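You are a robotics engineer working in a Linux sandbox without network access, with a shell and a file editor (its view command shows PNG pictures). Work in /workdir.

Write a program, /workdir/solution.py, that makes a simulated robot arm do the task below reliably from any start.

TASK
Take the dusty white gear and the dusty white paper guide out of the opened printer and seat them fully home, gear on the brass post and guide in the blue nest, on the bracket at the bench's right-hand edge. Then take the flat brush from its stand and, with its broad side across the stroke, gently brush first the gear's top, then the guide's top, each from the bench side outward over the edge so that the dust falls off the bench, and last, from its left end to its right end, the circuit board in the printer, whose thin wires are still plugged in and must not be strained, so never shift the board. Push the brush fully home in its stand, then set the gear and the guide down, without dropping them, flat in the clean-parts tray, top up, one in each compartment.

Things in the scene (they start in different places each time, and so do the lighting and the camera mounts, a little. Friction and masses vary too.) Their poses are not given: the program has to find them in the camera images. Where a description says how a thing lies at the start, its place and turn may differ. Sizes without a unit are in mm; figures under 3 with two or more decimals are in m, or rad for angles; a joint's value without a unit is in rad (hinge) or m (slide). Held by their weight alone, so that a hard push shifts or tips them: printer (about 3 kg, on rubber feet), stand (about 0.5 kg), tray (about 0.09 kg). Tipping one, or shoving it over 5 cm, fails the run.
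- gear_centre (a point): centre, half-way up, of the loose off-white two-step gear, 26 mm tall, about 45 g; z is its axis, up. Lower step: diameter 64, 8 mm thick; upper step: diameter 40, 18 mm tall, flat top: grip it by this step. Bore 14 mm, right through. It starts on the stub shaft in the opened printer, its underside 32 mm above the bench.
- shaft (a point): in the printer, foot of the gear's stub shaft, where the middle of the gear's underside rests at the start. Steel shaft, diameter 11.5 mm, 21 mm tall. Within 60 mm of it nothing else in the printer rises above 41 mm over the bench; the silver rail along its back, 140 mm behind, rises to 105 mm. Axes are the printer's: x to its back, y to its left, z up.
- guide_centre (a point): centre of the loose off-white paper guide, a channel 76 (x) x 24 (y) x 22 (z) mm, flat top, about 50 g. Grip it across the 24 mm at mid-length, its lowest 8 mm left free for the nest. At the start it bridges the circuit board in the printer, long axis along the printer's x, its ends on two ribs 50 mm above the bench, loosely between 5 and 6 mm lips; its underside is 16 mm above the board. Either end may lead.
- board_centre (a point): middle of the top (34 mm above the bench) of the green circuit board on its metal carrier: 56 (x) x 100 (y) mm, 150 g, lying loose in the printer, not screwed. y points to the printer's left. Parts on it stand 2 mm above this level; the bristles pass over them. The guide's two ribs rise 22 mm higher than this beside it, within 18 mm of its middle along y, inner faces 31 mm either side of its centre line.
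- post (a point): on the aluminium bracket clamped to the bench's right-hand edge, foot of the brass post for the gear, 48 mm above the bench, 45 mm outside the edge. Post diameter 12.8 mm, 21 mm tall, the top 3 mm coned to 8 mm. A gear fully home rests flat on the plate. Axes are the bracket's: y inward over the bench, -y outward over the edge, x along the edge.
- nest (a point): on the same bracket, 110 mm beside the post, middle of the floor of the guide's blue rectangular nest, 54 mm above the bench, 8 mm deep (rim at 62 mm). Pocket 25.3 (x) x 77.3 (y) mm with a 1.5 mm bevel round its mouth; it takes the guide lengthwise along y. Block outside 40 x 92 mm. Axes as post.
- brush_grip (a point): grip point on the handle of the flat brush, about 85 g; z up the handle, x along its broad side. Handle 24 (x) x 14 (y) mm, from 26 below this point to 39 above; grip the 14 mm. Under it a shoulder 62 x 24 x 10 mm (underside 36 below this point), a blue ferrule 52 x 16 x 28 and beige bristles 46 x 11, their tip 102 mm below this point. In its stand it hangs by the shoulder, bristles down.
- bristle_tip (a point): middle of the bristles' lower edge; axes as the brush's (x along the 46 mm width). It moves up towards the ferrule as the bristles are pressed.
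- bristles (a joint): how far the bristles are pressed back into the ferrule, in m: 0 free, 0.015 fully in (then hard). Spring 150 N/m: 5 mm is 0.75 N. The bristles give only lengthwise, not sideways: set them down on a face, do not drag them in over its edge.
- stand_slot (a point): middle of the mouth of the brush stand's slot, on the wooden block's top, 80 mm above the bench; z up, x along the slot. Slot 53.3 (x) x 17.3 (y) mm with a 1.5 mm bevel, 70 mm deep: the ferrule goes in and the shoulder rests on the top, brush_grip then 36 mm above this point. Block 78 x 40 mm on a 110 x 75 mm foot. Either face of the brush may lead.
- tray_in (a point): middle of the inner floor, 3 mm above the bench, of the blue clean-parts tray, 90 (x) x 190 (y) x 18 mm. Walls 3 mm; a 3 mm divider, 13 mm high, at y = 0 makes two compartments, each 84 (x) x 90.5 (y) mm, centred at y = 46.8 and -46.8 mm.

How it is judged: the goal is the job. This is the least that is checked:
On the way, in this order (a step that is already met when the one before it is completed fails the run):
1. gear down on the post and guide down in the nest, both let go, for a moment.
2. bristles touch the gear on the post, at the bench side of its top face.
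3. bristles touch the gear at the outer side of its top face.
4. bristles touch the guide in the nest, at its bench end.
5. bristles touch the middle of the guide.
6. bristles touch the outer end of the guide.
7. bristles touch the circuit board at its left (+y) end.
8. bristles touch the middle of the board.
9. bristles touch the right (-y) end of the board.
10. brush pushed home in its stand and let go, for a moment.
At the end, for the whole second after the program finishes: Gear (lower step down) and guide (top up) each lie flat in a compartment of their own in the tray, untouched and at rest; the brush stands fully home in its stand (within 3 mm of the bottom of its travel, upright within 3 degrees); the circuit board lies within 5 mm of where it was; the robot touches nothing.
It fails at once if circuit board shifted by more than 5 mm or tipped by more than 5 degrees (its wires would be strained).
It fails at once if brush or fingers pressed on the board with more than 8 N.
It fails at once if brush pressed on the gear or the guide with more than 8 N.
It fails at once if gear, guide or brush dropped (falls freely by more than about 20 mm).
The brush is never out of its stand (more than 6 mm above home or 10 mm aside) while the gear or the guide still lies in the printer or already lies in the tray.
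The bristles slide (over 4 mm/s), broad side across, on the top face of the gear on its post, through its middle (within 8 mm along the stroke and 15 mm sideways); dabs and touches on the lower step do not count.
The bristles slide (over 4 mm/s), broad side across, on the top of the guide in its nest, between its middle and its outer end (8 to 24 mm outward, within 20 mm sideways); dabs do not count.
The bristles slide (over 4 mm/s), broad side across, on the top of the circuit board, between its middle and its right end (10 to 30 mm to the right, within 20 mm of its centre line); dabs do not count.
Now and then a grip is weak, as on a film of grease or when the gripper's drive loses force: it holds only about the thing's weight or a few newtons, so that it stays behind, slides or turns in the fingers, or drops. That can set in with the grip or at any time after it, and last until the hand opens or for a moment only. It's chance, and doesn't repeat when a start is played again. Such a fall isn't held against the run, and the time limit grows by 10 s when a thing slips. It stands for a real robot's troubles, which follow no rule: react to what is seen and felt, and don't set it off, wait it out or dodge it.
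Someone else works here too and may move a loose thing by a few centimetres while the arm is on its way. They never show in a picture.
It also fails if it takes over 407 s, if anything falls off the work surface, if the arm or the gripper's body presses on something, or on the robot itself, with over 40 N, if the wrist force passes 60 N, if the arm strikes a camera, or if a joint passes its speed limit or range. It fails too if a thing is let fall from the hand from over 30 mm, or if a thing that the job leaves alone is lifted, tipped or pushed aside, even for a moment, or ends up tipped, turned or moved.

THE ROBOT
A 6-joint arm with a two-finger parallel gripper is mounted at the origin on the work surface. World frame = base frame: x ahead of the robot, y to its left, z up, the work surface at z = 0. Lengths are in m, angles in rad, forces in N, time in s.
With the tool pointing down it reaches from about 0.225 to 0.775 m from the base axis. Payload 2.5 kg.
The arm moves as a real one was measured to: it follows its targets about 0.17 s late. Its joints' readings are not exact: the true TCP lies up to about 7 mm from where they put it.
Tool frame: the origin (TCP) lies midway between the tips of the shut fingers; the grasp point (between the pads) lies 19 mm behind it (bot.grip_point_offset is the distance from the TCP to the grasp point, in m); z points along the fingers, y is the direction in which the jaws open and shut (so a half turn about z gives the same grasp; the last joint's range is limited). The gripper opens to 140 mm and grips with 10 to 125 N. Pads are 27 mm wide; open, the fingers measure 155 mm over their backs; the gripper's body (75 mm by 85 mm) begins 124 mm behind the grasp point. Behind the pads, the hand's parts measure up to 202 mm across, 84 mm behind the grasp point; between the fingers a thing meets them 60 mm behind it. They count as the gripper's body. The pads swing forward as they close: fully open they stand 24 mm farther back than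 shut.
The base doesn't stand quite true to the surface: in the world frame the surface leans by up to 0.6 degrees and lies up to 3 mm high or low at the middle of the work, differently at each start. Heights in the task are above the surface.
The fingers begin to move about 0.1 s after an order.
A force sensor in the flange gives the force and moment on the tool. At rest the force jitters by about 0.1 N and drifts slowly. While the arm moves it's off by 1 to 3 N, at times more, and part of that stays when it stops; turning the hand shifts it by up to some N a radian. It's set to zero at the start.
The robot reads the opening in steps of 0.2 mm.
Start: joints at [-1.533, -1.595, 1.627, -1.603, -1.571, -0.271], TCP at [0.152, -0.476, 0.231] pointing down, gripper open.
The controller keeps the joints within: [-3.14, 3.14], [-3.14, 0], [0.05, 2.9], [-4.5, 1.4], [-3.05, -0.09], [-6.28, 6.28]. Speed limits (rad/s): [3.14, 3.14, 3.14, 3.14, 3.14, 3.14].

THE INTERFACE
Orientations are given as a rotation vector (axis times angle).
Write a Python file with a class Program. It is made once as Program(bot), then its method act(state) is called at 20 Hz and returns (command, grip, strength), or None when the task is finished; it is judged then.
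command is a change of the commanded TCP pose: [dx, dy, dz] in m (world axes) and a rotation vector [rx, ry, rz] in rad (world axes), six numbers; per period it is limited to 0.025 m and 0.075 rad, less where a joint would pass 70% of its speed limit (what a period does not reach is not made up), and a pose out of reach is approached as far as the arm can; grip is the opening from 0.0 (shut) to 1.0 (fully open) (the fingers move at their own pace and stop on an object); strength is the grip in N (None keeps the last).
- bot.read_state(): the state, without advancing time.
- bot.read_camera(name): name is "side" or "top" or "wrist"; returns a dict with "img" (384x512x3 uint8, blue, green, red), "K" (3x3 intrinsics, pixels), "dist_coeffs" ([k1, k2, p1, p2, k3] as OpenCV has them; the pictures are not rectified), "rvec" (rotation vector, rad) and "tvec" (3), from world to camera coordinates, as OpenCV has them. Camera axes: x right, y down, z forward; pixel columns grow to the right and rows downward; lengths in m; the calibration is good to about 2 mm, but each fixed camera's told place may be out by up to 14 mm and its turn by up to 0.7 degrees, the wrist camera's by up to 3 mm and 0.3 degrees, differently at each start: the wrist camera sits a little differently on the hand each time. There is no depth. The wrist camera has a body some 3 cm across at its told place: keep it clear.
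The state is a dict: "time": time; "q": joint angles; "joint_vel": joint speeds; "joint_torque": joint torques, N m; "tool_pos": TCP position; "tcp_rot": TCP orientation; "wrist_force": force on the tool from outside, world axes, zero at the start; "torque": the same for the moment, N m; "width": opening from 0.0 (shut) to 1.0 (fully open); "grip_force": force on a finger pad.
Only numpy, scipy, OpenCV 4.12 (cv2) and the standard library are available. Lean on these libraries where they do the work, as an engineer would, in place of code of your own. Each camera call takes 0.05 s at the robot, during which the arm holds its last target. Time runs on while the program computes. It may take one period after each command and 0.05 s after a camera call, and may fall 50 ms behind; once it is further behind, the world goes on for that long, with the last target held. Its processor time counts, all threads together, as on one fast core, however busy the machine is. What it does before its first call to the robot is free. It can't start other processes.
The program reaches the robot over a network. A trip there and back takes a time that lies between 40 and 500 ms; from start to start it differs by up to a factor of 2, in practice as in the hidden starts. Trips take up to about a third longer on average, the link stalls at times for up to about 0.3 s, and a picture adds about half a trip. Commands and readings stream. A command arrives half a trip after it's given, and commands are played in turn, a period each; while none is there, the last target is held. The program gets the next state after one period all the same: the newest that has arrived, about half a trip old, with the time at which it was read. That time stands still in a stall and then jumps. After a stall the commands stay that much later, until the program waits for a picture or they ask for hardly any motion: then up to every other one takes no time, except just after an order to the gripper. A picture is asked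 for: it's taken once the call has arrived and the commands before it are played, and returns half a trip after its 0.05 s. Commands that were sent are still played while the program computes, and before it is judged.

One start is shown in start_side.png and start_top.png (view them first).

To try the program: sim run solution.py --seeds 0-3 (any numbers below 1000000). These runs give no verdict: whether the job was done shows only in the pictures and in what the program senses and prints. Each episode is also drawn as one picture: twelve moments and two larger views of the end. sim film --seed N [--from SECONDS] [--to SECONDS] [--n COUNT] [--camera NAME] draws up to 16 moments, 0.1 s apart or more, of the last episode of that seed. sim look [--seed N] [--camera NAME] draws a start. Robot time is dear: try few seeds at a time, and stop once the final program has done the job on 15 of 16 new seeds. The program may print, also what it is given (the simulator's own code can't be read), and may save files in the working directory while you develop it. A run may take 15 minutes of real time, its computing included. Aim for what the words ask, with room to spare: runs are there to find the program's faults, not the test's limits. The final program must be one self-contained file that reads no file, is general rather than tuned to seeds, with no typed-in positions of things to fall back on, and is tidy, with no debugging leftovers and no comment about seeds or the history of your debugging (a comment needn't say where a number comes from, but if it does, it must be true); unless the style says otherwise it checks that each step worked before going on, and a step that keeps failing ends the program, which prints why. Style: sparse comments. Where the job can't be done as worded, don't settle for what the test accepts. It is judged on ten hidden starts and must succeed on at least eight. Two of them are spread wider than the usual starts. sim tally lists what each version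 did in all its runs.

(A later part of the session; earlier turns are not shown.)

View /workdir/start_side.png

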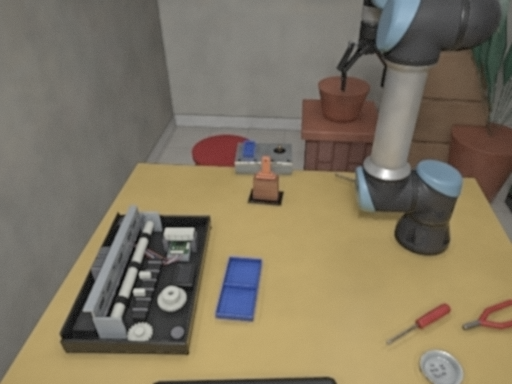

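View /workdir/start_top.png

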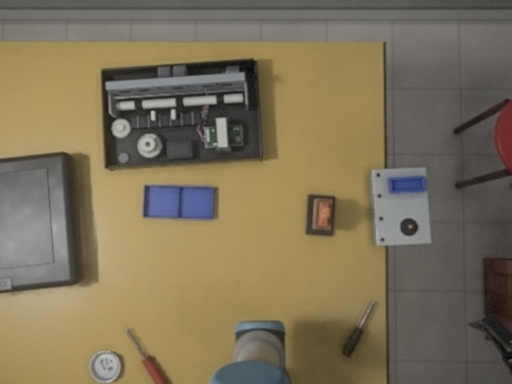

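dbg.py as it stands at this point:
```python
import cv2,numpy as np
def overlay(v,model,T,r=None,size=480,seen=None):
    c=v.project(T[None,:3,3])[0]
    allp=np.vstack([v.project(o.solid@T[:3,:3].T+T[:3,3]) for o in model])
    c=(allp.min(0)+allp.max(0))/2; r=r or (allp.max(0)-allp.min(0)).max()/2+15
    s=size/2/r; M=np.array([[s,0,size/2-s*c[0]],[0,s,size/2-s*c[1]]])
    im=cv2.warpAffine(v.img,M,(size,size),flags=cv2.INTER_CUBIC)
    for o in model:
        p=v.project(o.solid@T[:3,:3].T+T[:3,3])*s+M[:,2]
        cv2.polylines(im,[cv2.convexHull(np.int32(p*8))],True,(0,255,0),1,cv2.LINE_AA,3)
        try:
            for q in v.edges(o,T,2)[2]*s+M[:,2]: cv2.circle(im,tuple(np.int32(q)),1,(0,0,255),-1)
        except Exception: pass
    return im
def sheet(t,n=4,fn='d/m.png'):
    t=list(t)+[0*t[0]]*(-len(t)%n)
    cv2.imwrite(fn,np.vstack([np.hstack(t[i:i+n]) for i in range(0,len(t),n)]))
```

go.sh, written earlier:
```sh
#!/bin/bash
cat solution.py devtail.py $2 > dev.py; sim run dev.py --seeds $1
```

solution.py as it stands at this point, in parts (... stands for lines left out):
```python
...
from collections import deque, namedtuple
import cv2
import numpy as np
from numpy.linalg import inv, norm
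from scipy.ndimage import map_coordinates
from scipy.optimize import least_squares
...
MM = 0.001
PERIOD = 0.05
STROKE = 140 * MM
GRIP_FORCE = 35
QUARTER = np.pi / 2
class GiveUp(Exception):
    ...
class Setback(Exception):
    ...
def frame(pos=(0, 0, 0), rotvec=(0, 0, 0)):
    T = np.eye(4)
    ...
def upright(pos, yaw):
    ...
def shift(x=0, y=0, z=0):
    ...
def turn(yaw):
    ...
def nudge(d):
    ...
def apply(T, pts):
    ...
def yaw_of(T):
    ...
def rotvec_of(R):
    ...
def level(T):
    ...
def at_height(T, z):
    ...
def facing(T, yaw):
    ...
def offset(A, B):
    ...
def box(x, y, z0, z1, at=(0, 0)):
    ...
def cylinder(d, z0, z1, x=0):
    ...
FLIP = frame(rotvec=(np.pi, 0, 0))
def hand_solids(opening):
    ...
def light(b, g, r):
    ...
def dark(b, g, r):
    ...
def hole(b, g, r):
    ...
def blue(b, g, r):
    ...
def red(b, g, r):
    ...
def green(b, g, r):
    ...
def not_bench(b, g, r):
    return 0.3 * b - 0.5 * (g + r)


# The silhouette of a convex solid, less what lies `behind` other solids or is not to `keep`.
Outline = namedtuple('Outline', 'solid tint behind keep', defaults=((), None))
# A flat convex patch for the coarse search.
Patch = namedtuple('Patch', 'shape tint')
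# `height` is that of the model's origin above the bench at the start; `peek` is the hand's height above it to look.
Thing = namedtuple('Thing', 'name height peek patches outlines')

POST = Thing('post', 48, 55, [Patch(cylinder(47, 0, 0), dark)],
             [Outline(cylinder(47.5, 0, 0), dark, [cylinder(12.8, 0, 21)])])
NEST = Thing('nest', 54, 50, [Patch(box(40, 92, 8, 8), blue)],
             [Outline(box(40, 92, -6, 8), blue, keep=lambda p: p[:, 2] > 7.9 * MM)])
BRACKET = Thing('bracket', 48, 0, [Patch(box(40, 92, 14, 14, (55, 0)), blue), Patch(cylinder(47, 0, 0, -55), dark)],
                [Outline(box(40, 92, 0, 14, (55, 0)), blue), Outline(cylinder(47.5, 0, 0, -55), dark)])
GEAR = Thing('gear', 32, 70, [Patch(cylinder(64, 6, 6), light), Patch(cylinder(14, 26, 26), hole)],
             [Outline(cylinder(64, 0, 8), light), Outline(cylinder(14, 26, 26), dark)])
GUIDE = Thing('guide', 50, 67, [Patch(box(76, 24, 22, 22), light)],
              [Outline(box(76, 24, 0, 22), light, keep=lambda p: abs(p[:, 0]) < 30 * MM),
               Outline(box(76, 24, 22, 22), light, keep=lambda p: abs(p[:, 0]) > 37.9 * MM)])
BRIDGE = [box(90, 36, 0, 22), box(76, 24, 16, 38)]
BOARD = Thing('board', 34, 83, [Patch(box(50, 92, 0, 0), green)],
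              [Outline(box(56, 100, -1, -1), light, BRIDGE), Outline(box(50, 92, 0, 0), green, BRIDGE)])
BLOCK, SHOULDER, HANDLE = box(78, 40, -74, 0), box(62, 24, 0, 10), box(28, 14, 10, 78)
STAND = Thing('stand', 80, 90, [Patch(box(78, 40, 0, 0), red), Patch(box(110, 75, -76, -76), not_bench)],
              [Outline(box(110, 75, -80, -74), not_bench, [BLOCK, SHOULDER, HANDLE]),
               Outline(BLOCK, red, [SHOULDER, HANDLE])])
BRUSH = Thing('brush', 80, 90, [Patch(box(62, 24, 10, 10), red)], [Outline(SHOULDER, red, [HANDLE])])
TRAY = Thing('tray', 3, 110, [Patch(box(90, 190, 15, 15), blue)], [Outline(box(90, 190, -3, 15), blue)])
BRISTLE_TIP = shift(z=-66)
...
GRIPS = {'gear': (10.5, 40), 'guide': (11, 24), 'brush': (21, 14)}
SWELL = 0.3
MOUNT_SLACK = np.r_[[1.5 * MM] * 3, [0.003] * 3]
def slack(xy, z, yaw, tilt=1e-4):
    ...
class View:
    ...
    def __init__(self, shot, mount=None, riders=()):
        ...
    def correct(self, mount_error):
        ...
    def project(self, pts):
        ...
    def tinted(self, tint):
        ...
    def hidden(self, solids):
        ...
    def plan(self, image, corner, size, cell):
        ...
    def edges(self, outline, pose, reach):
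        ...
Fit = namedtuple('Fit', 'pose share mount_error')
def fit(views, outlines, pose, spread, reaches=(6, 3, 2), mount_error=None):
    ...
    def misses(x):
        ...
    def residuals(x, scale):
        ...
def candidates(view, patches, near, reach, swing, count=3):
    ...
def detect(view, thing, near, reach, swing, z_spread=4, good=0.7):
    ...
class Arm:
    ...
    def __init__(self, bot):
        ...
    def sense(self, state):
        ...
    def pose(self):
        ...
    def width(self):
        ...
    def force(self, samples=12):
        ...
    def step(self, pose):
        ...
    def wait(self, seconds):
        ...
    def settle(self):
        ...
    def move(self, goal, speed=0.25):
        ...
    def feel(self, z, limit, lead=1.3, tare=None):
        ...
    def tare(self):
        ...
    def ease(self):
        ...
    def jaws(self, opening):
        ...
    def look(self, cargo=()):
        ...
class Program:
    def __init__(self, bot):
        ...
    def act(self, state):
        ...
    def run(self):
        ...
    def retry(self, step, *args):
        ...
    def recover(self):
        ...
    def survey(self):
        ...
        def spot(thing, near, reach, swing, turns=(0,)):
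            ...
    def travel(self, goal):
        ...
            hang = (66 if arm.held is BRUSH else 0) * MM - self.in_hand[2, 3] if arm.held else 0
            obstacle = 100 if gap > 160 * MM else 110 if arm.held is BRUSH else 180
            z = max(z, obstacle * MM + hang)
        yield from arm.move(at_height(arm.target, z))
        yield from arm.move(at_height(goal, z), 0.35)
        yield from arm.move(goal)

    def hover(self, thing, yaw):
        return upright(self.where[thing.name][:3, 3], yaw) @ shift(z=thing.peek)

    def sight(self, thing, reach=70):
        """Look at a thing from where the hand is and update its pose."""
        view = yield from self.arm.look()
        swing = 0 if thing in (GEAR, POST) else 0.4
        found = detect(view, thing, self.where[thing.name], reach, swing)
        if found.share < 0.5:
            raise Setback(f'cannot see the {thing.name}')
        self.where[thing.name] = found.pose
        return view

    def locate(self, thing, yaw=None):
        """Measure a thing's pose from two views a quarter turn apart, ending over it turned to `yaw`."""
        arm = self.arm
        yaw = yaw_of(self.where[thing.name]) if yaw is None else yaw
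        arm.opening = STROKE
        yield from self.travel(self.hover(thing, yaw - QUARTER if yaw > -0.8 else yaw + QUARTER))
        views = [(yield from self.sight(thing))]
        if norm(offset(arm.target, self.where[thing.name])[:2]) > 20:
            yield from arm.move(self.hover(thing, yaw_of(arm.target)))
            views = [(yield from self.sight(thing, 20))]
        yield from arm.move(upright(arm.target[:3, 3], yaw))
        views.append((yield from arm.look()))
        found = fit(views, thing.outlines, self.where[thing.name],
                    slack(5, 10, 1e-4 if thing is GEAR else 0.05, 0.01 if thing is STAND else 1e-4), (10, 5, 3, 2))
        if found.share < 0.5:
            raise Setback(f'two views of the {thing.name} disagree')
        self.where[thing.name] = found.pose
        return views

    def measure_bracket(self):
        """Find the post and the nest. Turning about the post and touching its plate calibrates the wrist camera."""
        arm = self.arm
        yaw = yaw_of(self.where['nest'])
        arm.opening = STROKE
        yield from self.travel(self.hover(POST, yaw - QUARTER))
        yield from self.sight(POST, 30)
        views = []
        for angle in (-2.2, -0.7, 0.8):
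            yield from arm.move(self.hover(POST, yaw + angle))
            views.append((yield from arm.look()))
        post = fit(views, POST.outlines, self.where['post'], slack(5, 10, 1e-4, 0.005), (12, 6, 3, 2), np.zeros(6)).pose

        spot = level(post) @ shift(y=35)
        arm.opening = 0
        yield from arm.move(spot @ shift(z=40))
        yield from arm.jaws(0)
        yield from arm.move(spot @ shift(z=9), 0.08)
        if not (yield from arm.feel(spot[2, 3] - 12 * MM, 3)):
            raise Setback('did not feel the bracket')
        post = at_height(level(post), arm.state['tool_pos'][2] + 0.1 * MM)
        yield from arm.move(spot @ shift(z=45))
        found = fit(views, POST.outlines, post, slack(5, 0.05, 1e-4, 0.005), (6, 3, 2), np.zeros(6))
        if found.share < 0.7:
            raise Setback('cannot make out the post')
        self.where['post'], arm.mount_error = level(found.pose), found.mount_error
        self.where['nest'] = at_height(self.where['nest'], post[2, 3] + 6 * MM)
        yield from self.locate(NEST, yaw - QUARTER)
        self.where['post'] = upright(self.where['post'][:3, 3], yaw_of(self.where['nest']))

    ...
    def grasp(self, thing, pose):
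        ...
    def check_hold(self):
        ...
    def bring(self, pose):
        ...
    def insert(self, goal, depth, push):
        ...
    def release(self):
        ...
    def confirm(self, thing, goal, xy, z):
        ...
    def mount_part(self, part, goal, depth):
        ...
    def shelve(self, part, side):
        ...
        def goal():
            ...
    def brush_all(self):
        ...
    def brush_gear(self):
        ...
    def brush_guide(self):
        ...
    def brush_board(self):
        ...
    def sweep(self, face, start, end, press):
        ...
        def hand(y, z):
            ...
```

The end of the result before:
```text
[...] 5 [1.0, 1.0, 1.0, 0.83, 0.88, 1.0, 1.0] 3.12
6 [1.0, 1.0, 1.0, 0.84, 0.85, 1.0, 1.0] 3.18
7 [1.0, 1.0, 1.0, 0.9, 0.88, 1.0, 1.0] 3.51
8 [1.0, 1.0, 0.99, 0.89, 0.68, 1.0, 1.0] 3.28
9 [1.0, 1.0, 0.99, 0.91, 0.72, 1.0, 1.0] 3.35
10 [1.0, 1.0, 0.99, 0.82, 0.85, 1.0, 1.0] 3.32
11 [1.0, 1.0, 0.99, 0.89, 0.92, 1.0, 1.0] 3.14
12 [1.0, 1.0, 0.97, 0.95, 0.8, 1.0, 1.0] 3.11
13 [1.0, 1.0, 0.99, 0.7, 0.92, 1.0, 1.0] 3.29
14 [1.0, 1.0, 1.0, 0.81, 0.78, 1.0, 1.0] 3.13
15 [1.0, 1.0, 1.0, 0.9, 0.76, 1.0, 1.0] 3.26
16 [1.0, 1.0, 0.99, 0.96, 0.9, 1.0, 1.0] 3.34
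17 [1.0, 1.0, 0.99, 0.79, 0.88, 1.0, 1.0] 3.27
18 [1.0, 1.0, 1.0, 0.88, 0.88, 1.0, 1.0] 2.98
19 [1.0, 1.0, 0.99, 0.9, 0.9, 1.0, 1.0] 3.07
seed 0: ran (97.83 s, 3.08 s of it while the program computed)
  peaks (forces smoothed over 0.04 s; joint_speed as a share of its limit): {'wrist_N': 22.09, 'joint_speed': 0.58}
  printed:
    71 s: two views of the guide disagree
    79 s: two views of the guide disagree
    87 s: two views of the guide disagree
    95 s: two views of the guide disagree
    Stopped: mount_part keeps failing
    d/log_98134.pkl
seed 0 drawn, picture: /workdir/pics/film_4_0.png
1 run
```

```bash
cd /workdir; cat > an.py <<'E'
import sys,pickle,glob,os
from solution import *; import solution as S
from dbg import *
np.set_printoptions(precision=2,suppress=True,linewidth=200)
def load(k=None):
    fn=max(glob.glob('d/log_*'),key=os.path.getmtime) if k in(None,'-') else f'd/log_{k}.pkl'
    return pickle.load(open(fn,'rb'))
def view(L,i,cam=None):
    s=L['shots'][i]; v=View(s['shot'],s['mount'],s['riders']); v.img=s['shot']['img']
    if cam is not None: v.to_cam=cam
    elif s['mount'] is not None:
        me=[f['me'] for f in L['fits'] if f['me'] is not None and len(f['me'])]; v.correct(me[-1])
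    return v
def ps(T): return f"{T[:3,3]*1e3} r{np.degrees(rotvec_of(inv(level(T))@T))[:2]} yaw {np.degrees(yaw_of(T)):.2f}"
def outl(n):
    t=getattr(S,n); return t.outlines if isinstance(t,Thing) else t
def fits(L,t0=0,t1=999,draw=True):
    out=[]
    for f in L['fits']:
        if 'survey' in f['who'] or not t0<=f['t']<=t1: continue
        print(f"{f['t']:.0f} {f['who']} {f['name']} {f['views']} {ps(f['pose'])} d{offset(f['seed'],f['pose'])} sh {f['share']:.2f}", f['me']*1e3 if f['me'] is not None and len(f['me']) else '')
        if draw and f['name']!='?':
            im=overlay(view(L,f['views'][-1],f['cams'][-1]),outl(f['name']),f['pose'],size=330)
            cv2.putText(im,f"{f['t']:.0f} {f['name']} {f['share']:.2f}",(3,14),0,.5,(0,255,255),1); out.append(im)
    if out: sheet(out[:36],6)
def trace(L,t0,t1,k=4):
    for s in L['st'][::k]:
        if t0<=s['time']<=t1: print(f"{s['time']:.2f} {s['who'][-38:]:38s}",s['cmd']*1e3,(s['tool_pos']-s['cmd'])*1e3,s['wrist_force'],f"w{s['width']*140:.1f} g{s['grip_force']:.1f}")
def phases(L,t0=0,t1=999):
    import itertools
    for w,g in itertools.groupby(L['st'],lambda s:s['who'].replace('/wait','').replace('/settle','')):
        g=list(g); F=np.array([s['wrist_force'] for s in g])
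        if t0<=g[0]['time']<=t1: print(f"{g[0]['time']:.1f} {len(g)/20:.1f} {w:45s}",g[-1]['tool_pos']*1e3,F[-3:].mean(0),f"fz {F[:,2].min():.1f} {F[:,2].max():.1f} w{g[-1]['width']*140:.1f} g{g[-1]['grip_force']:.1f}")
if __name__=='__main__':
    L=load(sys.argv[2]); globals()[sys.argv[1]](L,*[eval(a) for a in sys.argv[3:]])
E
python3 an.py fits -; python3 an.py phases - 0 72
```

View /workdir/d/m.png

```text
7 measure_bracket/sight/detect POST [1] [ 425.84 -344.78   51.5 ] r[0. 0.] yaw -1.12 d[-0.29 -0.55  3.5 ] sh 1.00 
14 measure_bracket POST [2, 3, 4] [ 426.71 -347.76   55.06] r[-0.05 -0.04] yaw -1.12 d[ 0.93 -2.96  3.56] sh 1.00 [ 0.99  1.38  0.27 -1.28  0.75 -0.26]
24 measure_bracket POST [2, 3, 4] [ 426.72 -347.77   53.42] r[-0.05 -0.05] yaw -1.12 d[ 0.01 -0.01  0.  ] sh 1.00 [ 0.93  1.73 -0.03 -1.73  0.68 -0.28]
25 measure_bracket/locate/sight/detect NEST [5] [ 537.5  -348.06   60.06] r[0. 0.] yaw -0.23 d[-0.63  0.32  0.64] sh 1.00 
28 measure_bracket/locate NEST [5, 6] [ 537.15 -347.97   59.23] r[0. 0.] yaw -0.22 d[-0.34  0.09 -0.82] sh 1.00 
32 mount_part/locate/sight/detect GEAR [7] [651.49 192.81  40.75] r[0. 0.] yaw -6.15 d[-0.12 -2.67  8.75] sh 0.92 
35 mount_part/locate GEAR [7, 8] [651.46 192.44  41.76] r[ 0. -0.] yaw -6.15 d[ 0.01 -0.37  1.01] sh 0.91 
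61 mount_part/confirm GEAR [12] [ 426.27 -347.8    52.05] r[0. 0.] yaw -0.22 d[-0.44 -0.03 -1.36] sh 0.80 
66 mount_part/locate/sight/detect GUIDE [13] [647.59  -6.43  56.11] r[0. 0.] yaw -12.92 d[-0.2  -0.02  6.1 ] sh 0.50 
66 mount_part/locate/sight/detect GUIDE [13] [675.39  -2.4   38.94] r[0. 0.] yaw -6.05 d[  6.82   6.9  -11.06] sh 0.71 
67 mount_part/locate/sight/detect GUIDE [14] [655.42   1.58  30.24] r[0. 0.] yaw -5.77 d[-0.61  5.94 -8.7 ] sh 0.84 
70 mount_part/locate GUIDE [14, 15] [651.3    1.39  32.24] r[0. 0.] yaw -5.73 d[-4.08 -0.6   1.99] sh 0.17 
75 mount_part/locate/sight/detect GUIDE [16] [655.62   3.73  23.93] r[0. 0.] yaw -6.03 d[ 3.77  4.56 -6.32] sh 0.87 
78 mount_part/locate GUIDE [16, 17] [656.72   4.99  19.67] r[0. 0.] yaw -5.79 d[ 0.96  1.37 -4.26] sh 0.16 
83 mount_part/locate/sight/detect GUIDE [18] [644.09   6.08  20.37] r[0. 0.] yaw -5.90 d[ 2.    4.59 -3.56] sh 0.87 
86 mount_part/locate GUIDE [18, 19] [643.89   5.67  21.65] r[0. 0.] yaw -5.97 d[-0.16 -0.43  1.28] sh 0.19 
91 mount_part/locate/sight/detect GUIDE [20] [659.71   5.42  18.02] r[0. 0.] yaw -5.94 d[ 1.26  3.49 -2.36] sh 0.88 
94 mount_part/locate GUIDE [20, 21] [659.8    5.06  19.02] r[0. 0.] yaw -5.90 d[ 0.13 -0.35  1.  ] sh 0.14 
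0.4 0.1                                               [ 151.96 -476.36  231.2 ] [ 0.08 -0.12 -0.11] fz -0.1 -0.1 w140.0 g0.0
0.4 0.1 survey                                        [ 151.96 -476.36  231.19] [-0.24  0.01 -0.06] fz -0.1 -0.1 w140.0 g0.0
3.9 2.5 measure_bracket/travel/move                   [ 430.36 -344.55  186.22] [ 1.28 -0.82  0.64] fz -1.4 1.2 w140.0 g0.0
6.4 0.5 measure_bracket/sight/look                    [ 430.15 -344.24  113.28] [ 1.59 -0.6  -0.24] fz -0.5 0.0 w140.0 g0.0
7.4 0.8 measure_bracket/move                          [ 429.13 -344.35  103.83] [ 2.43 -0.77  0.04] fz -0.3 0.4 w140.0 g0.0
8.2 0.5 measure_bracket/look                          [ 426.44 -344.72  106.03] [ 4.02 -2.46 -0.08] fz -0.4 0.2 w140.0 g0.0
9.2 1.8 measure_bracket/move                          [ 425.84 -344.79  106.52] [-0.72 -0.15 -0.16] fz -0.9 0.5 w140.0 g0.0
11.0 0.5 measure_bracket/look                          [ 425.84 -344.78  106.51] [-3.26 -0.21 -0.15] fz -0.6 -0.0 w140.0 g0.0
12.0 1.8 measure_bracket/move                          [ 425.84 -344.79  106.52] [-6.99 -5.15 -0.23] fz -0.9 0.5 w140.0 g0.0
13.8 0.5 measure_bracket/look                          [ 425.84 -344.78  106.5 ] [-6.83 -7.05 -0.02] fz -0.4 0.4 w140.0 g0.0
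14.8 0.9 measure_bracket/move                          [ 426.47 -332.21  102.  ] [-6.34 -6.3  -0.08] fz -0.7 0.7 w28.0 g0.0
15.8 0.1 measure_bracket/jaws                          [ 426.75 -326.35   99.92] [-6.68 -4.94  0.02] fz -0.2 0.2 w0.5 g0.0
15.9 0.6 measure_bracket/move                          [ 427.44 -312.88   91.08] [-6.63 -3.18  0.33] fz -0.4 0.5 w0.0 g0.0
16.5 1.1 measure_bracket/feel/tare                     [ 427.4  -312.77   64.07] [-6.45 -3.02  0.16] fz -0.4 0.8 w0.0 g0.0
17.5 5.3 measure_bracket/feel                          [ 427.41 -312.82   53.32] [-7.14 -1.78  3.16] fz -0.3 6.3 w-0.0 g3.1
22.9 0.7 measure_bracket/move                          [ 427.31 -312.68   59.07] [-6.42 -2.57 -0.6 ] fz -0.8 20.5 w0.0 g0.0
23.6 1.2 measure_bracket/locate/travel/move            [ 443.71 -317.73  109.57] [-7.81 -2.31  0.02] fz -0.8 0.7 w140.0 g0.0
24.8 0.5 measure_bracket/locate/sight/look             [ 521.93 -341.18  109.58] [-6.13 -3.47 -0.11] fz -0.9 0.2 w140.0 g0.0
25.8 1.9 measure_bracket/locate/move                   [ 540.12 -346.4   109.43] [-1.36  0.34 -0.2 ] fz -0.9 0.6 w140.0 g0.0
27.7 0.5 measure_bracket/locate/look                   [ 540.12 -346.39  109.43] [ 1.47 -0.12 -0.19] fz -0.6 0.3 w140.0 g0.0
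28.8 2.6 mount_part/locate/travel/move                 [651.76 155.23 109.47] [ 1.68 -0.62 -0.01] fz -1.1 0.8 w140.0 g0.0
31.5 0.5 mount_part/locate/sight/look                  [659.47 191.27 109.09] [ 2.66 -0.58  0.56] fz -0.1 0.6 w140.0 g0.0
32.6 1.9 mount_part/locate/move                        [659.89 193.46 102.  ] [-4.5  -1.05  0.  ] fz -0.3 0.8 w140.0 g0.0
34.4 0.5 mount_part/locate/look                        [659.91 193.45 102.01] [-5.8  -2.33  0.32] fz 0.0 0.6 w140.0 g0.0
35.5 0.3 mount_part/grasp/move                         [659.9  193.44 102.  ] [-6.1  -2.46 -0.06] fz -0.1 0.2 w140.0 g0.0
35.8 0.5 mount_part/grasp/jaws                         [652.73 192.6  102.08] [-5.79 -2.51  0.11] fz -0.6 0.3 w62.6 g0.0
36.2 0.9 mount_part/grasp/move                         [651.55 192.44  82.68] [-5.85 -2.3   0.54] fz -0.3 0.9 w62.1 g0.0
37.1 1.0 mount_part/grasp/feel/tare                    [651.46 192.44  55.27] [-6.26 -2.67  0.28] fz -0.4 0.7 w62.1 g0.0
38.0 1.4 mount_part/grasp/feel                         [651.47 192.43  52.32] [-6.26 -2.24  0.2 ] fz -0.0 0.8 w62.1 g0.0
39.5 0.8 mount_part/grasp/jaws                         [651.65 192.46  52.55] [-6.15 -2.21  2.53] fz 0.0 2.7 w37.8 g34.4
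40.2 0.5 mount_part/grasp/check_hold/look              [651.65 192.45  52.55] [-6.   -2.19  2.42] fz 2.3 2.7 w37.8 g34.4
41.2 0.7 mount_part/grasp/move                         [651.37 192.42  57.05] [-6.48 -2.46 -0.87] fz -1.2 2.9 w37.8 g34.4
41.9 0.5 mount_part/grasp/check_hold/look              [651.51 192.45  76.37] [-5.71 -2.46 -0.41] fz -1.1 -0.2 w37.8 g34.4
42.9 4.3 mount_part/travel/move                        [ 426.89 -347.85  174.03] [-6.45 -2.69  0.38] fz -1.7 0.9 w37.8 g34.4
47.3 0.5 mount_part/check_hold/look                    [ 426.68 -347.73  118.  ] [-6.54 -3.05 -1.11] fz -1.2 0.1 w37.8 g34.4
48.2 0.6 mount_part/insert/move                        [ 426.75 -347.8   108.78] [-6.24 -2.94 -0.11] fz -0.4 0.1 w37.8 g34.4
48.7 0.9 mount_part/insert/tare                        [ 426.69 -347.74   87.87] [-6.3  -2.98 -0.33] fz -0.7 0.1 w37.8 g34.4
49.7 8.8 mount_part/insert/feel                        [ 426.94 -348.03   64.56] [-7.15 -1.21  7.04] fz -0.8 8.5 w37.8 g35.1
58.6 0.2 mount_part/release/ease/move                  [ 427.   -348.1    64.47] [-8.3   0.49 11.61] fz 9.8 12.6 w37.8 g35.4
58.8 0.6 mount_part/release/jaws                       [ 426.75 -347.78   64.45] [-6.69 -2.55  1.43] fz -0.0 14.7 w55.6 g0.0
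59.4 0.8 mount_part/release/move                       [ 426.66 -347.72   77.19] [-6.47 -2.83 -1.15] fz -1.3 0.5 w55.9 g0.0
60.1 0.8 mount_part/release/jaws                       [ 426.74 -347.78  124.06] [-6.21 -3.19  0.25] fz -0.9 0.5 w139.9 g0.0
61.0 0.5 mount_part/confirm/look                       [ 426.72 -347.78  124.06] [-6.31 -3.2  -0.08] fz -0.3 -0.0 w140.0 g0.0
61.9 3.3 mount_part/locate/travel/move                 [653.51  -9.   175.96] [ 2.11 -0.89  0.72] fz -1.6 0.9 w140.0 g0.0
65.2 0.5 mount_part/locate/sight/look                  [653.89  -8.46 135.6 ] [ 2.38 -1.07  0.58] fz -0.3 0.8 w140.0 g0.0
66.3 0.5 mount_part/locate/move                        [653.89  -8.4  116.98] [ 2.45 -1.04  0.01] fz -0.2 0.4 w140.0 g0.0
66.8 0.5 mount_part/locate/sight/look                  [672.02  -3.35 107.69] [ 2.74 -0.44 -0.42] fz -0.6 0.5 w140.0 g0.0
67.8 1.9 mount_part/locate/move                        [675.38  -2.39 105.94] [-4.25 -0.76  0.4 ] fz -0.3 0.7 w140.0 g0.0
69.7 0.5 mount_part/locate/look                        [675.39  -2.4  105.94] [-5.69 -2.03  0.03] fz -0.1 0.7 w140.0 g0.0
70.7 0.8 recover/jaws                                  [675.38  -2.39 105.93] [-6.14 -2.21 -0.03] fz -0.4 0.7 w60.5 g0.0
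71.5 0.7 recover/move                                  [675.3   -2.39 113.23] [-5.89 -2.35 -0.36] fz -1.1 0.6 w60.0 g0.0
```

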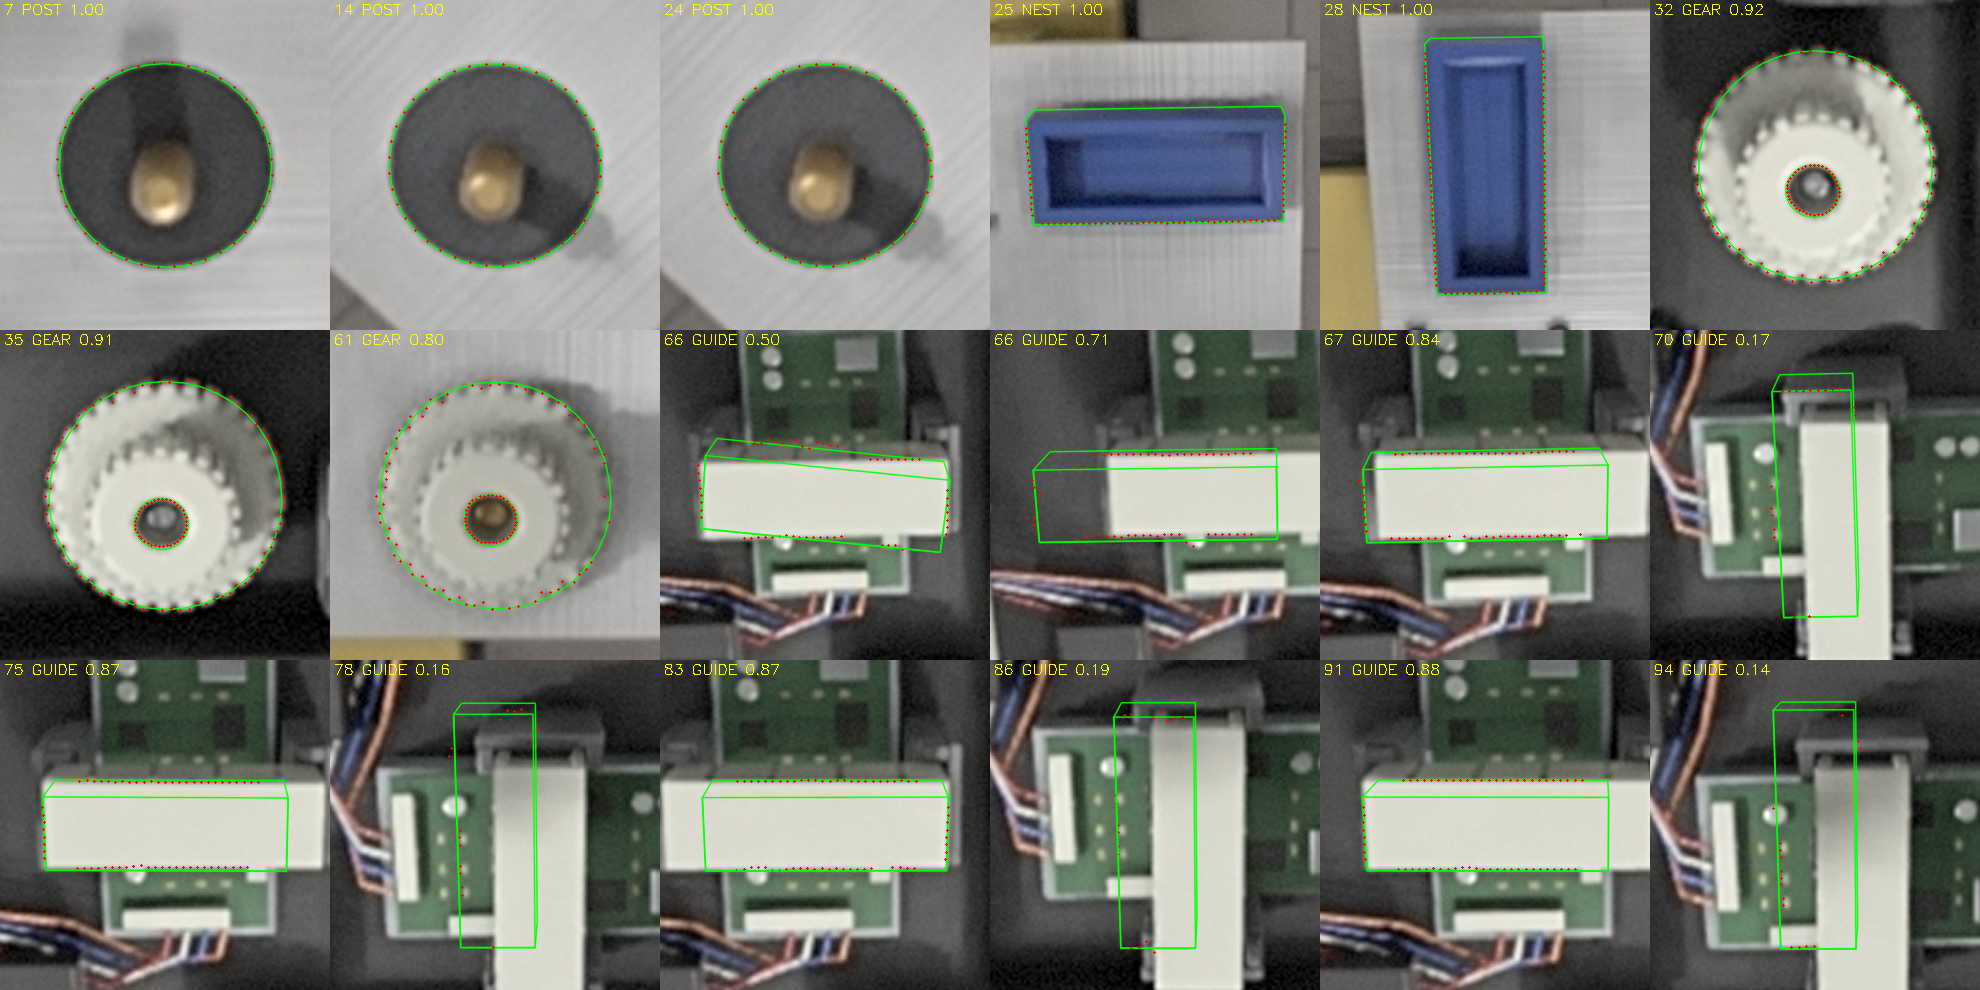

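```bash
cd /workdir; python3 - <<'E'
s=open('solution.py').read()
a=s.index("GUIDE = Thing"); b=s.index("BRIDGE =")
s=s[:a]+"GUIDE = Thing('guide', 50, 67, [Patch(box(76, 24, 22, 22), light)], [Outline(box(76, 24, 22, 22), light)])\n"+s[b:]
a=s.index("    def hover("); b=s.index("    def measure_bracket")
s=s[:a]+'''    def hover(self, thing, yaw):
        """Where the hand looks at a thing from, with the camera in line with it."""
        return upright(self.where[thing.name][:3, 3], yaw) @ shift(y=-inv(self.arm.mount)[1, 3] / MM, z=thing.peek)

    def sight(self, thing, reach=70):
        """Look at a thing from where the hand is and update its place and turn."""
        view = yield from self.arm.look()
        known = level(self.where[thing.name])
        found = detect(view, thing, known, reach, 0 if thing in (GEAR, POST) else 0.4)
        if found.share < 0.5:
            raise Setback(f'cannot see the {thing.name}')
        self.where[thing.name] = at_height(found.pose, known[2, 3])
        return view, found.pose

    def locate(self, thing, yaw=None):
        """Measure a thing's pose from two views a quarter turn apart, ending over it turned to `yaw`."""
        arm = self.arm
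        yaw = yaw_of(self.where[thing.name]) if yaw is None else yaw
        aside = turn(-QUARTER if yaw > -0.8 else QUARTER)
        arm.opening = STROKE
        yield from self.travel(self.hover(thing, yaw) @ aside)
        first, pose = yield from self.sight(thing)
        if norm(offset(arm.target, self.hover(thing, yaw))) > 20:
            yield from arm.move(self.hover(thing, yaw) @ aside)
            first, pose = yield from self.sight(thing)
        yield from arm.move(arm.target @ inv(aside))
        views = first, (yield from arm.look())
        found = fit(views, thing.outlines, pose,
                    slack(5, 10, 1e-4 if thing is GEAR else 0.05, 0.01 if thing is STAND else 1e-4), (10, 5, 3, 2))
        if found.share < 0.5:
            raise Setback(f'two views of the {thing.name} disagree')
        self.where[thing.name] = found.pose
        return views

'''+s[b:]
s=s.replace("self.hover(POST, yaw + angle)","upright(self.where['post'][:3, 3], yaw + angle) @ shift(z=POST.peek)")
s=s.replace("arm.feel(spot[2, 3] - 12 * MM, 3)","arm.feel(spot[2, 3] - 12 * MM, 2.5, 1.0)").replace("spot @ shift(z=9)","spot @ shift(z=6)")
open('solution.py','w').write(s)
E
./go.sh 0;python3 an.py fits -; python3 an.py phases - 62
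```

View /workdir/d/m.png

```text
seed 0: stopped at 222.38 s: the force at the wrist passed 60 N (222.38 s, 2.92 s of it while the program computed)
  peaks (forces smoothed over 0.04 s; joint_speed as a share of its limit): {'wrist_N': 62.0, 'joint_speed': 0.57}
seed 0 drawn, picture: /workdir/pics/film_5_0.png
1 run
7 measure_bracket/sight/detect POST [1] [ 425.84 -344.78   51.5 ] r[0. 0.] yaw -1.12 d[-0.29 -0.55  3.5 ] sh 1.00 
14 measure_bracket POST [2, 3, 4] [ 426.71 -347.76   55.06] r[-0.05 -0.04] yaw -1.12 d[ 0.93 -2.96  3.56] sh 1.00 [ 0.99  1.38  0.27 -1.28  0.75 -0.26]
24 measure_bracket POST [2, 3, 4] [ 426.72 -347.77   53.42] r[-0.05 -0.05] yaw -1.12 d[ 0.01 -0.01  0.  ] sh 1.00 [ 0.93  1.73 -0.03 -1.73  0.68 -0.28]
25 measure_bracket/locate/sight/detect NEST [5] [ 537.5  -348.06   60.06] r[0. 0.] yaw -0.23 d[-0.63  0.32  0.64] sh 1.00 
28 measure_bracket/locate NEST [5, 6] [ 537.15 -347.97   59.23] r[0. 0.] yaw -0.22 d[-0.34  0.09 -0.82] sh 1.00 
32 mount_part/locate/sight/detect GEAR [7] [651.49 192.81  40.75] r[0. 0.] yaw -6.15 d[-0.12 -2.67  8.75] sh 0.92 
35 mount_part/locate GEAR [7, 8] [651.46 192.44  41.76] r[ 0. -0.] yaw -6.15 d[ 0.01 -0.37  1.01] sh 0.91 
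61 mount_part/confirm GEAR [12] [ 426.27 -347.8    52.05] r[0. 0.] yaw -0.22 d[-0.44 -0.03 -1.36] sh 0.80 
66 mount_part/locate/sight/detect GUIDE [13] [647.59  -6.43  56.11] r[0. 0.] yaw -12.92 d[-0.2  -0.02  6.1 ] sh 0.50 
66 mount_part/locate/sight/detect GUIDE [13] [675.39  -2.4   38.94] r[0. 0.] yaw -6.05 d[  6.82   6.9  -11.06] sh 0.71 
67 mount_part/locate/sight/detect GUIDE [14] [655.42   1.58  30.24] r[0. 0.] yaw -5.77 d[-0.61  5.94 -8.7 ] sh 0.84 
70 mount_part/locate GUIDE [14, 15] [651.3    1.39  32.24] r[0. 0.] yaw -5.73 d[-4.08 -0.6   1.99] sh 0.17 
75 mount_part/locate/sight/detect GUIDE [16] [655.62   3.73  23.93] r[0. 0.] yaw -6.03 d[ 3.77  4.56 -6.32] sh 0.87 
78 mount_part/locate GUIDE [16, 17] [656.72   4.99  19.67] r[0. 0.] yaw -5.79 d[ 0.96  1.37 -4.26] sh 0.16 
83 mount_part/locate/sight/detect GUIDE [18] [644.09   6.08  20.37] r[0. 0.] yaw -5.90 d[ 2.    4.59 -3.56] sh 0.87 
86 mount_part/locate GUIDE [18, 19] [643.89   5.67  21.65] r[0. 0.] yaw -5.97 d[-0.16 -0.43  1.28] sh 0.19 
91 mount_part/locate/sight/detect GUIDE [20] [659.71   5.42  18.02] r[0. 0.] yaw -5.94 d[ 1.26  3.49 -2.36] sh 0.88 
94 mount_part/locate GUIDE [20, 21] [659.8    5.06  19.02] r[0. 0.] yaw -5.90 d[ 0.13 -0.35  1.  ] sh 0.14 
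65.2 0.5 mount_part/locate/sight/look                  [653.89  -8.46 135.6 ] [ 2.38 -1.07  0.58] fz -0.3 0.8 w140.0 g0.0
66.3 0.5 mount_part/locate/move                        [653.89  -8.4  116.98] [ 2.45 -1.04  0.01] fz -0.2 0.4 w140.0 g0.0
66.8 0.5 mount_part/locate/sight/look                  [672.02  -3.35 107.69] [ 2.74 -0.44 -0.42] fz -0.6 0.5 w140.0 g0.0
67.8 1.9 mount_part/locate/move                        [675.38  -2.39 105.94] [-4.25 -0.76  0.4 ] fz -0.3 0.7 w140.0 g0.0
69.7 0.5 mount_part/locate/look                        [675.39  -2.4  105.94] [-5.69 -2.03  0.03] fz -0.1 0.7 w140.0 g0.0
70.7 0.8 recover/jaws                                  [675.38  -2.39 105.93] [-6.14 -2.21 -0.03] fz -0.4 0.7 w60.5 g0.0
71.5 0.7 recover/move                                  [675.3   -2.39 113.23] [-5.89 -2.35 -0.36] fz -1.1 0.6 w60.0 g0.0
72.2 2.5 mount_part/locate/travel/move                 [655.61   1.55 148.5 ] [ 2.18 -0.72  1.17] fz -1.0 1.4 w140.0 g0.0
74.7 0.5 mount_part/locate/sight/look                  [655.4    1.59 106.47] [ 2.03 -0.72 -0.43] fz -0.8 0.8 w140.0 g0.0
75.8 1.9 mount_part/locate/move                        [655.42   1.57  97.26] [-3.9  -0.42  0.5 ] fz -0.4 1.1 w140.0 g0.0
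77.6 0.5 mount_part/locate/look                        [655.42   1.57  97.25] [-6.11 -2.45  0.37] fz -0.3 0.6 w140.0 g0.0
78.7 0.9 recover/jaws                                  [655.42   1.58  97.24] [-6.17 -2.29  0.35] fz -0.1 0.4 w60.0 g0.0
79.6 0.7 recover/move                                  [655.28   1.6  101.27] [-6.25 -2.3  -0.46] fz -0.9 0.8 w60.0 g0.0
80.3 2.5 mount_part/locate/travel/move                 [655.77   3.7  142.68] [ 1.99 -0.98  0.48] fz -0.9 1.0 w140.0 g0.0
82.8 0.5 mount_part/locate/sight/look                  [655.63   3.73 102.58] [ 2.49 -0.79 -0.14] fz -0.6 0.7 w140.0 g0.0
83.8 1.9 mount_part/locate/move                        [655.63   3.74  90.95] [-3.74 -0.66  0.18] fz -0.5 1.0 w140.0 g0.0
85.7 0.5 mount_part/locate/look                        [655.61   3.75  90.93] [-5.56 -1.9   0.22] fz -0.6 0.5 w140.0 g0.0
86.8 0.8 recover/jaws                                  [655.63   3.74  90.93] [-5.89 -2.46 -0.16] fz -0.4 0.3 w60.4 g0.0
87.6 0.7 recover/move                                  [655.49   3.76  96.43] [-5.89 -2.44 -0.54] fz -0.6 0.3 w60.0 g0.0
88.3 2.5 mount_part/locate/travel/move                 [644.24   6.07 138.64] [ 2.19 -0.52  0.16] fz -0.8 0.8 w140.0 g0.0
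90.8 0.5 mount_part/locate/sight/look                  [644.05   6.1   95.65] [ 2.32 -1.07 -0.64] fz -0.7 0.8 w140.0 g0.0
91.8 1.9 mount_part/locate/move                        [644.09   6.09  87.37] [-3.56 -0.31  0.45] fz -0.2 0.7 w140.0 g0.0
93.7 0.5 mount_part/locate/look                        [644.09   6.08  87.38] [-5.96 -1.73  0.44] fz -0.1 0.6 w140.0 g0.0
94.7 0.8 recover/jaws                                  [644.09   6.09  87.36] [-6.28 -2.4   0.11] fz -0.3 0.3 w60.0 g0.0
95.5 0.7 recover/move                                  [643.97   6.1   89.5 ] [-6.13 -2.31 -0.46] fz -0.7 0.6 w60.0 g0.0
```

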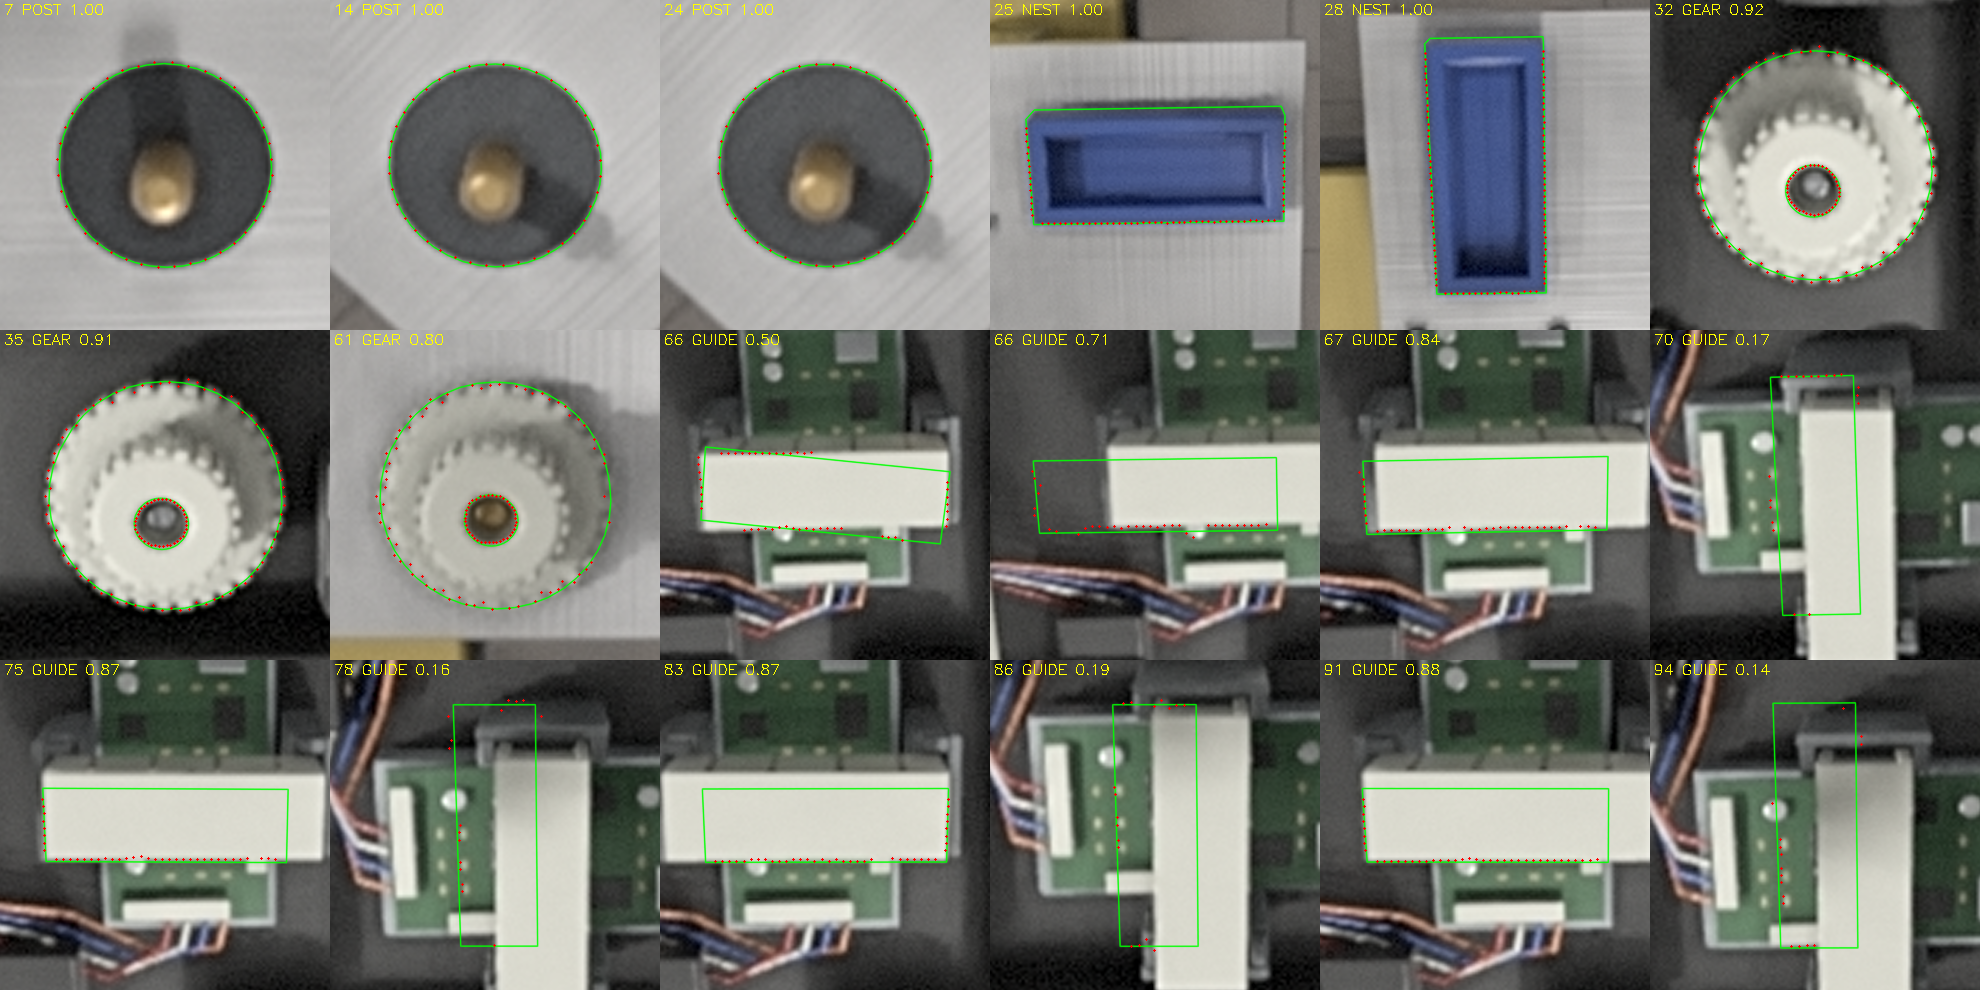

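View /workdir/pics/film_5_0.png

```bash
cd /workdir; sim film --seed 0 --from 195 --to 222.3 --n 12 --camera wrist
python3 - <<'E'
s=open('devtail.py').read()
a=s.index("        finally:")
s=s[:a]+'''        finally:
            if _LOG['shots'] and (r is None or len(_LOG['st'])%10==0):
                fn='d/log_%05d.pkl'%(abs(_LOG['shots'][0]['shot']['tvec'][1])*1e7%1e5)
                if not _N: print(fn)
                with open(fn,'ab' if _N else 'wb') as f: _pk.dump({k:v[_N.get(k,0):] for k,v in _LOG.items()},f)
                _N.update({k:len(v) for k,v in _LOG.items()})
        return r
_N={}
'''
open('devtail.py','w').write(s)
s=open('an.py').read()
s=s.replace("    return pickle.load(open(fn,'rb'))",'''    L=dict(shots=[],st=[],fits=[]); f=open(fn,'rb')
    while True:
        try: d=pickle.load(f)
        except Exception: return L
        for k in L: L[k]+=d[k]''')
open('an.py','w').write(s)
E
```

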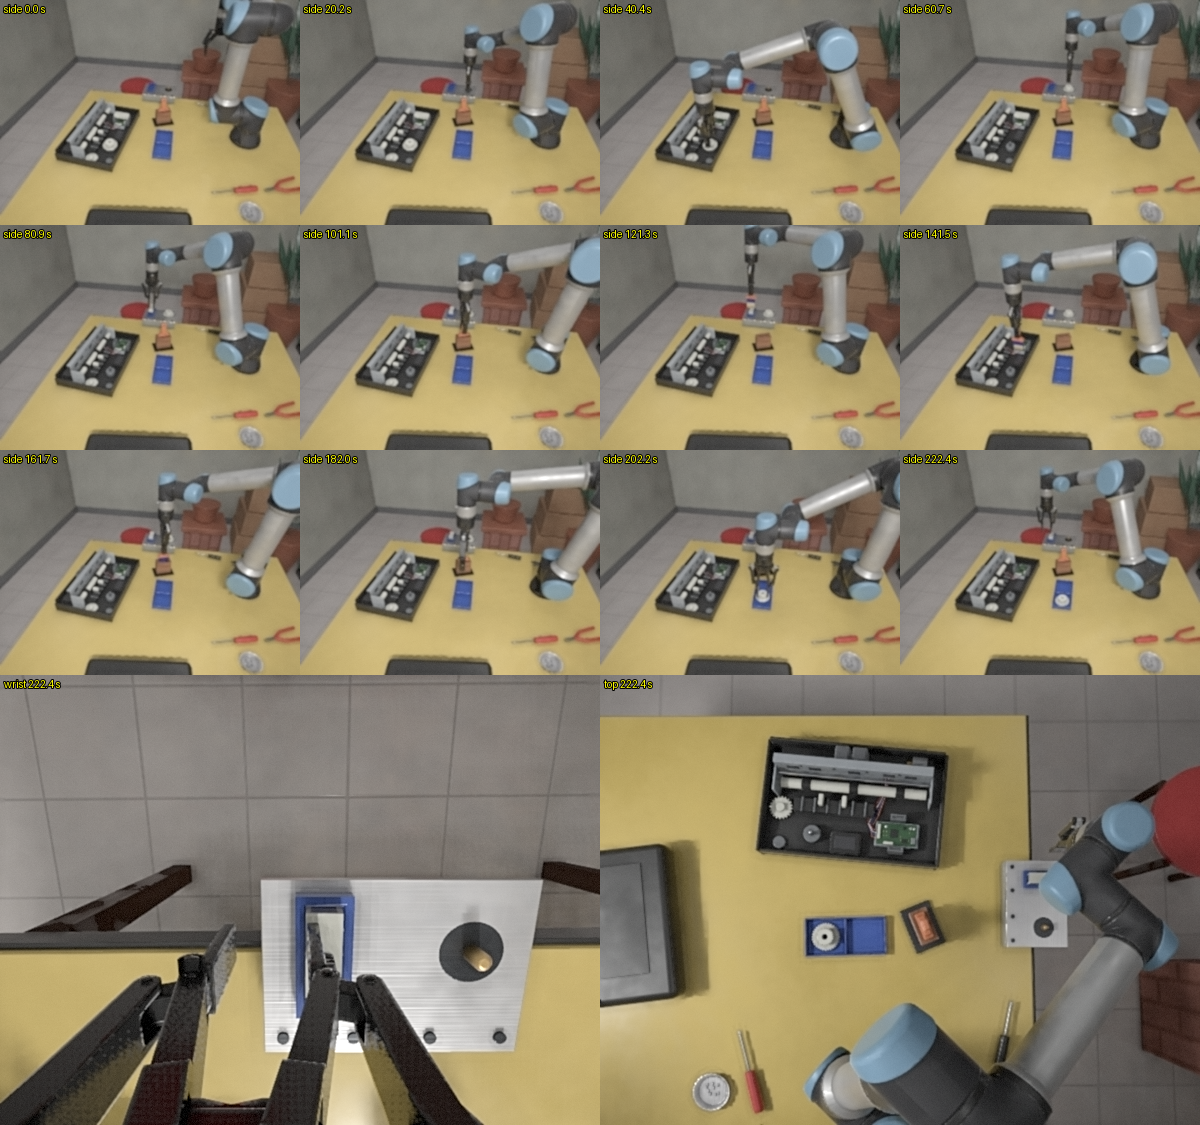

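```text
picture: /workdir/pics/part_0_0.png
```

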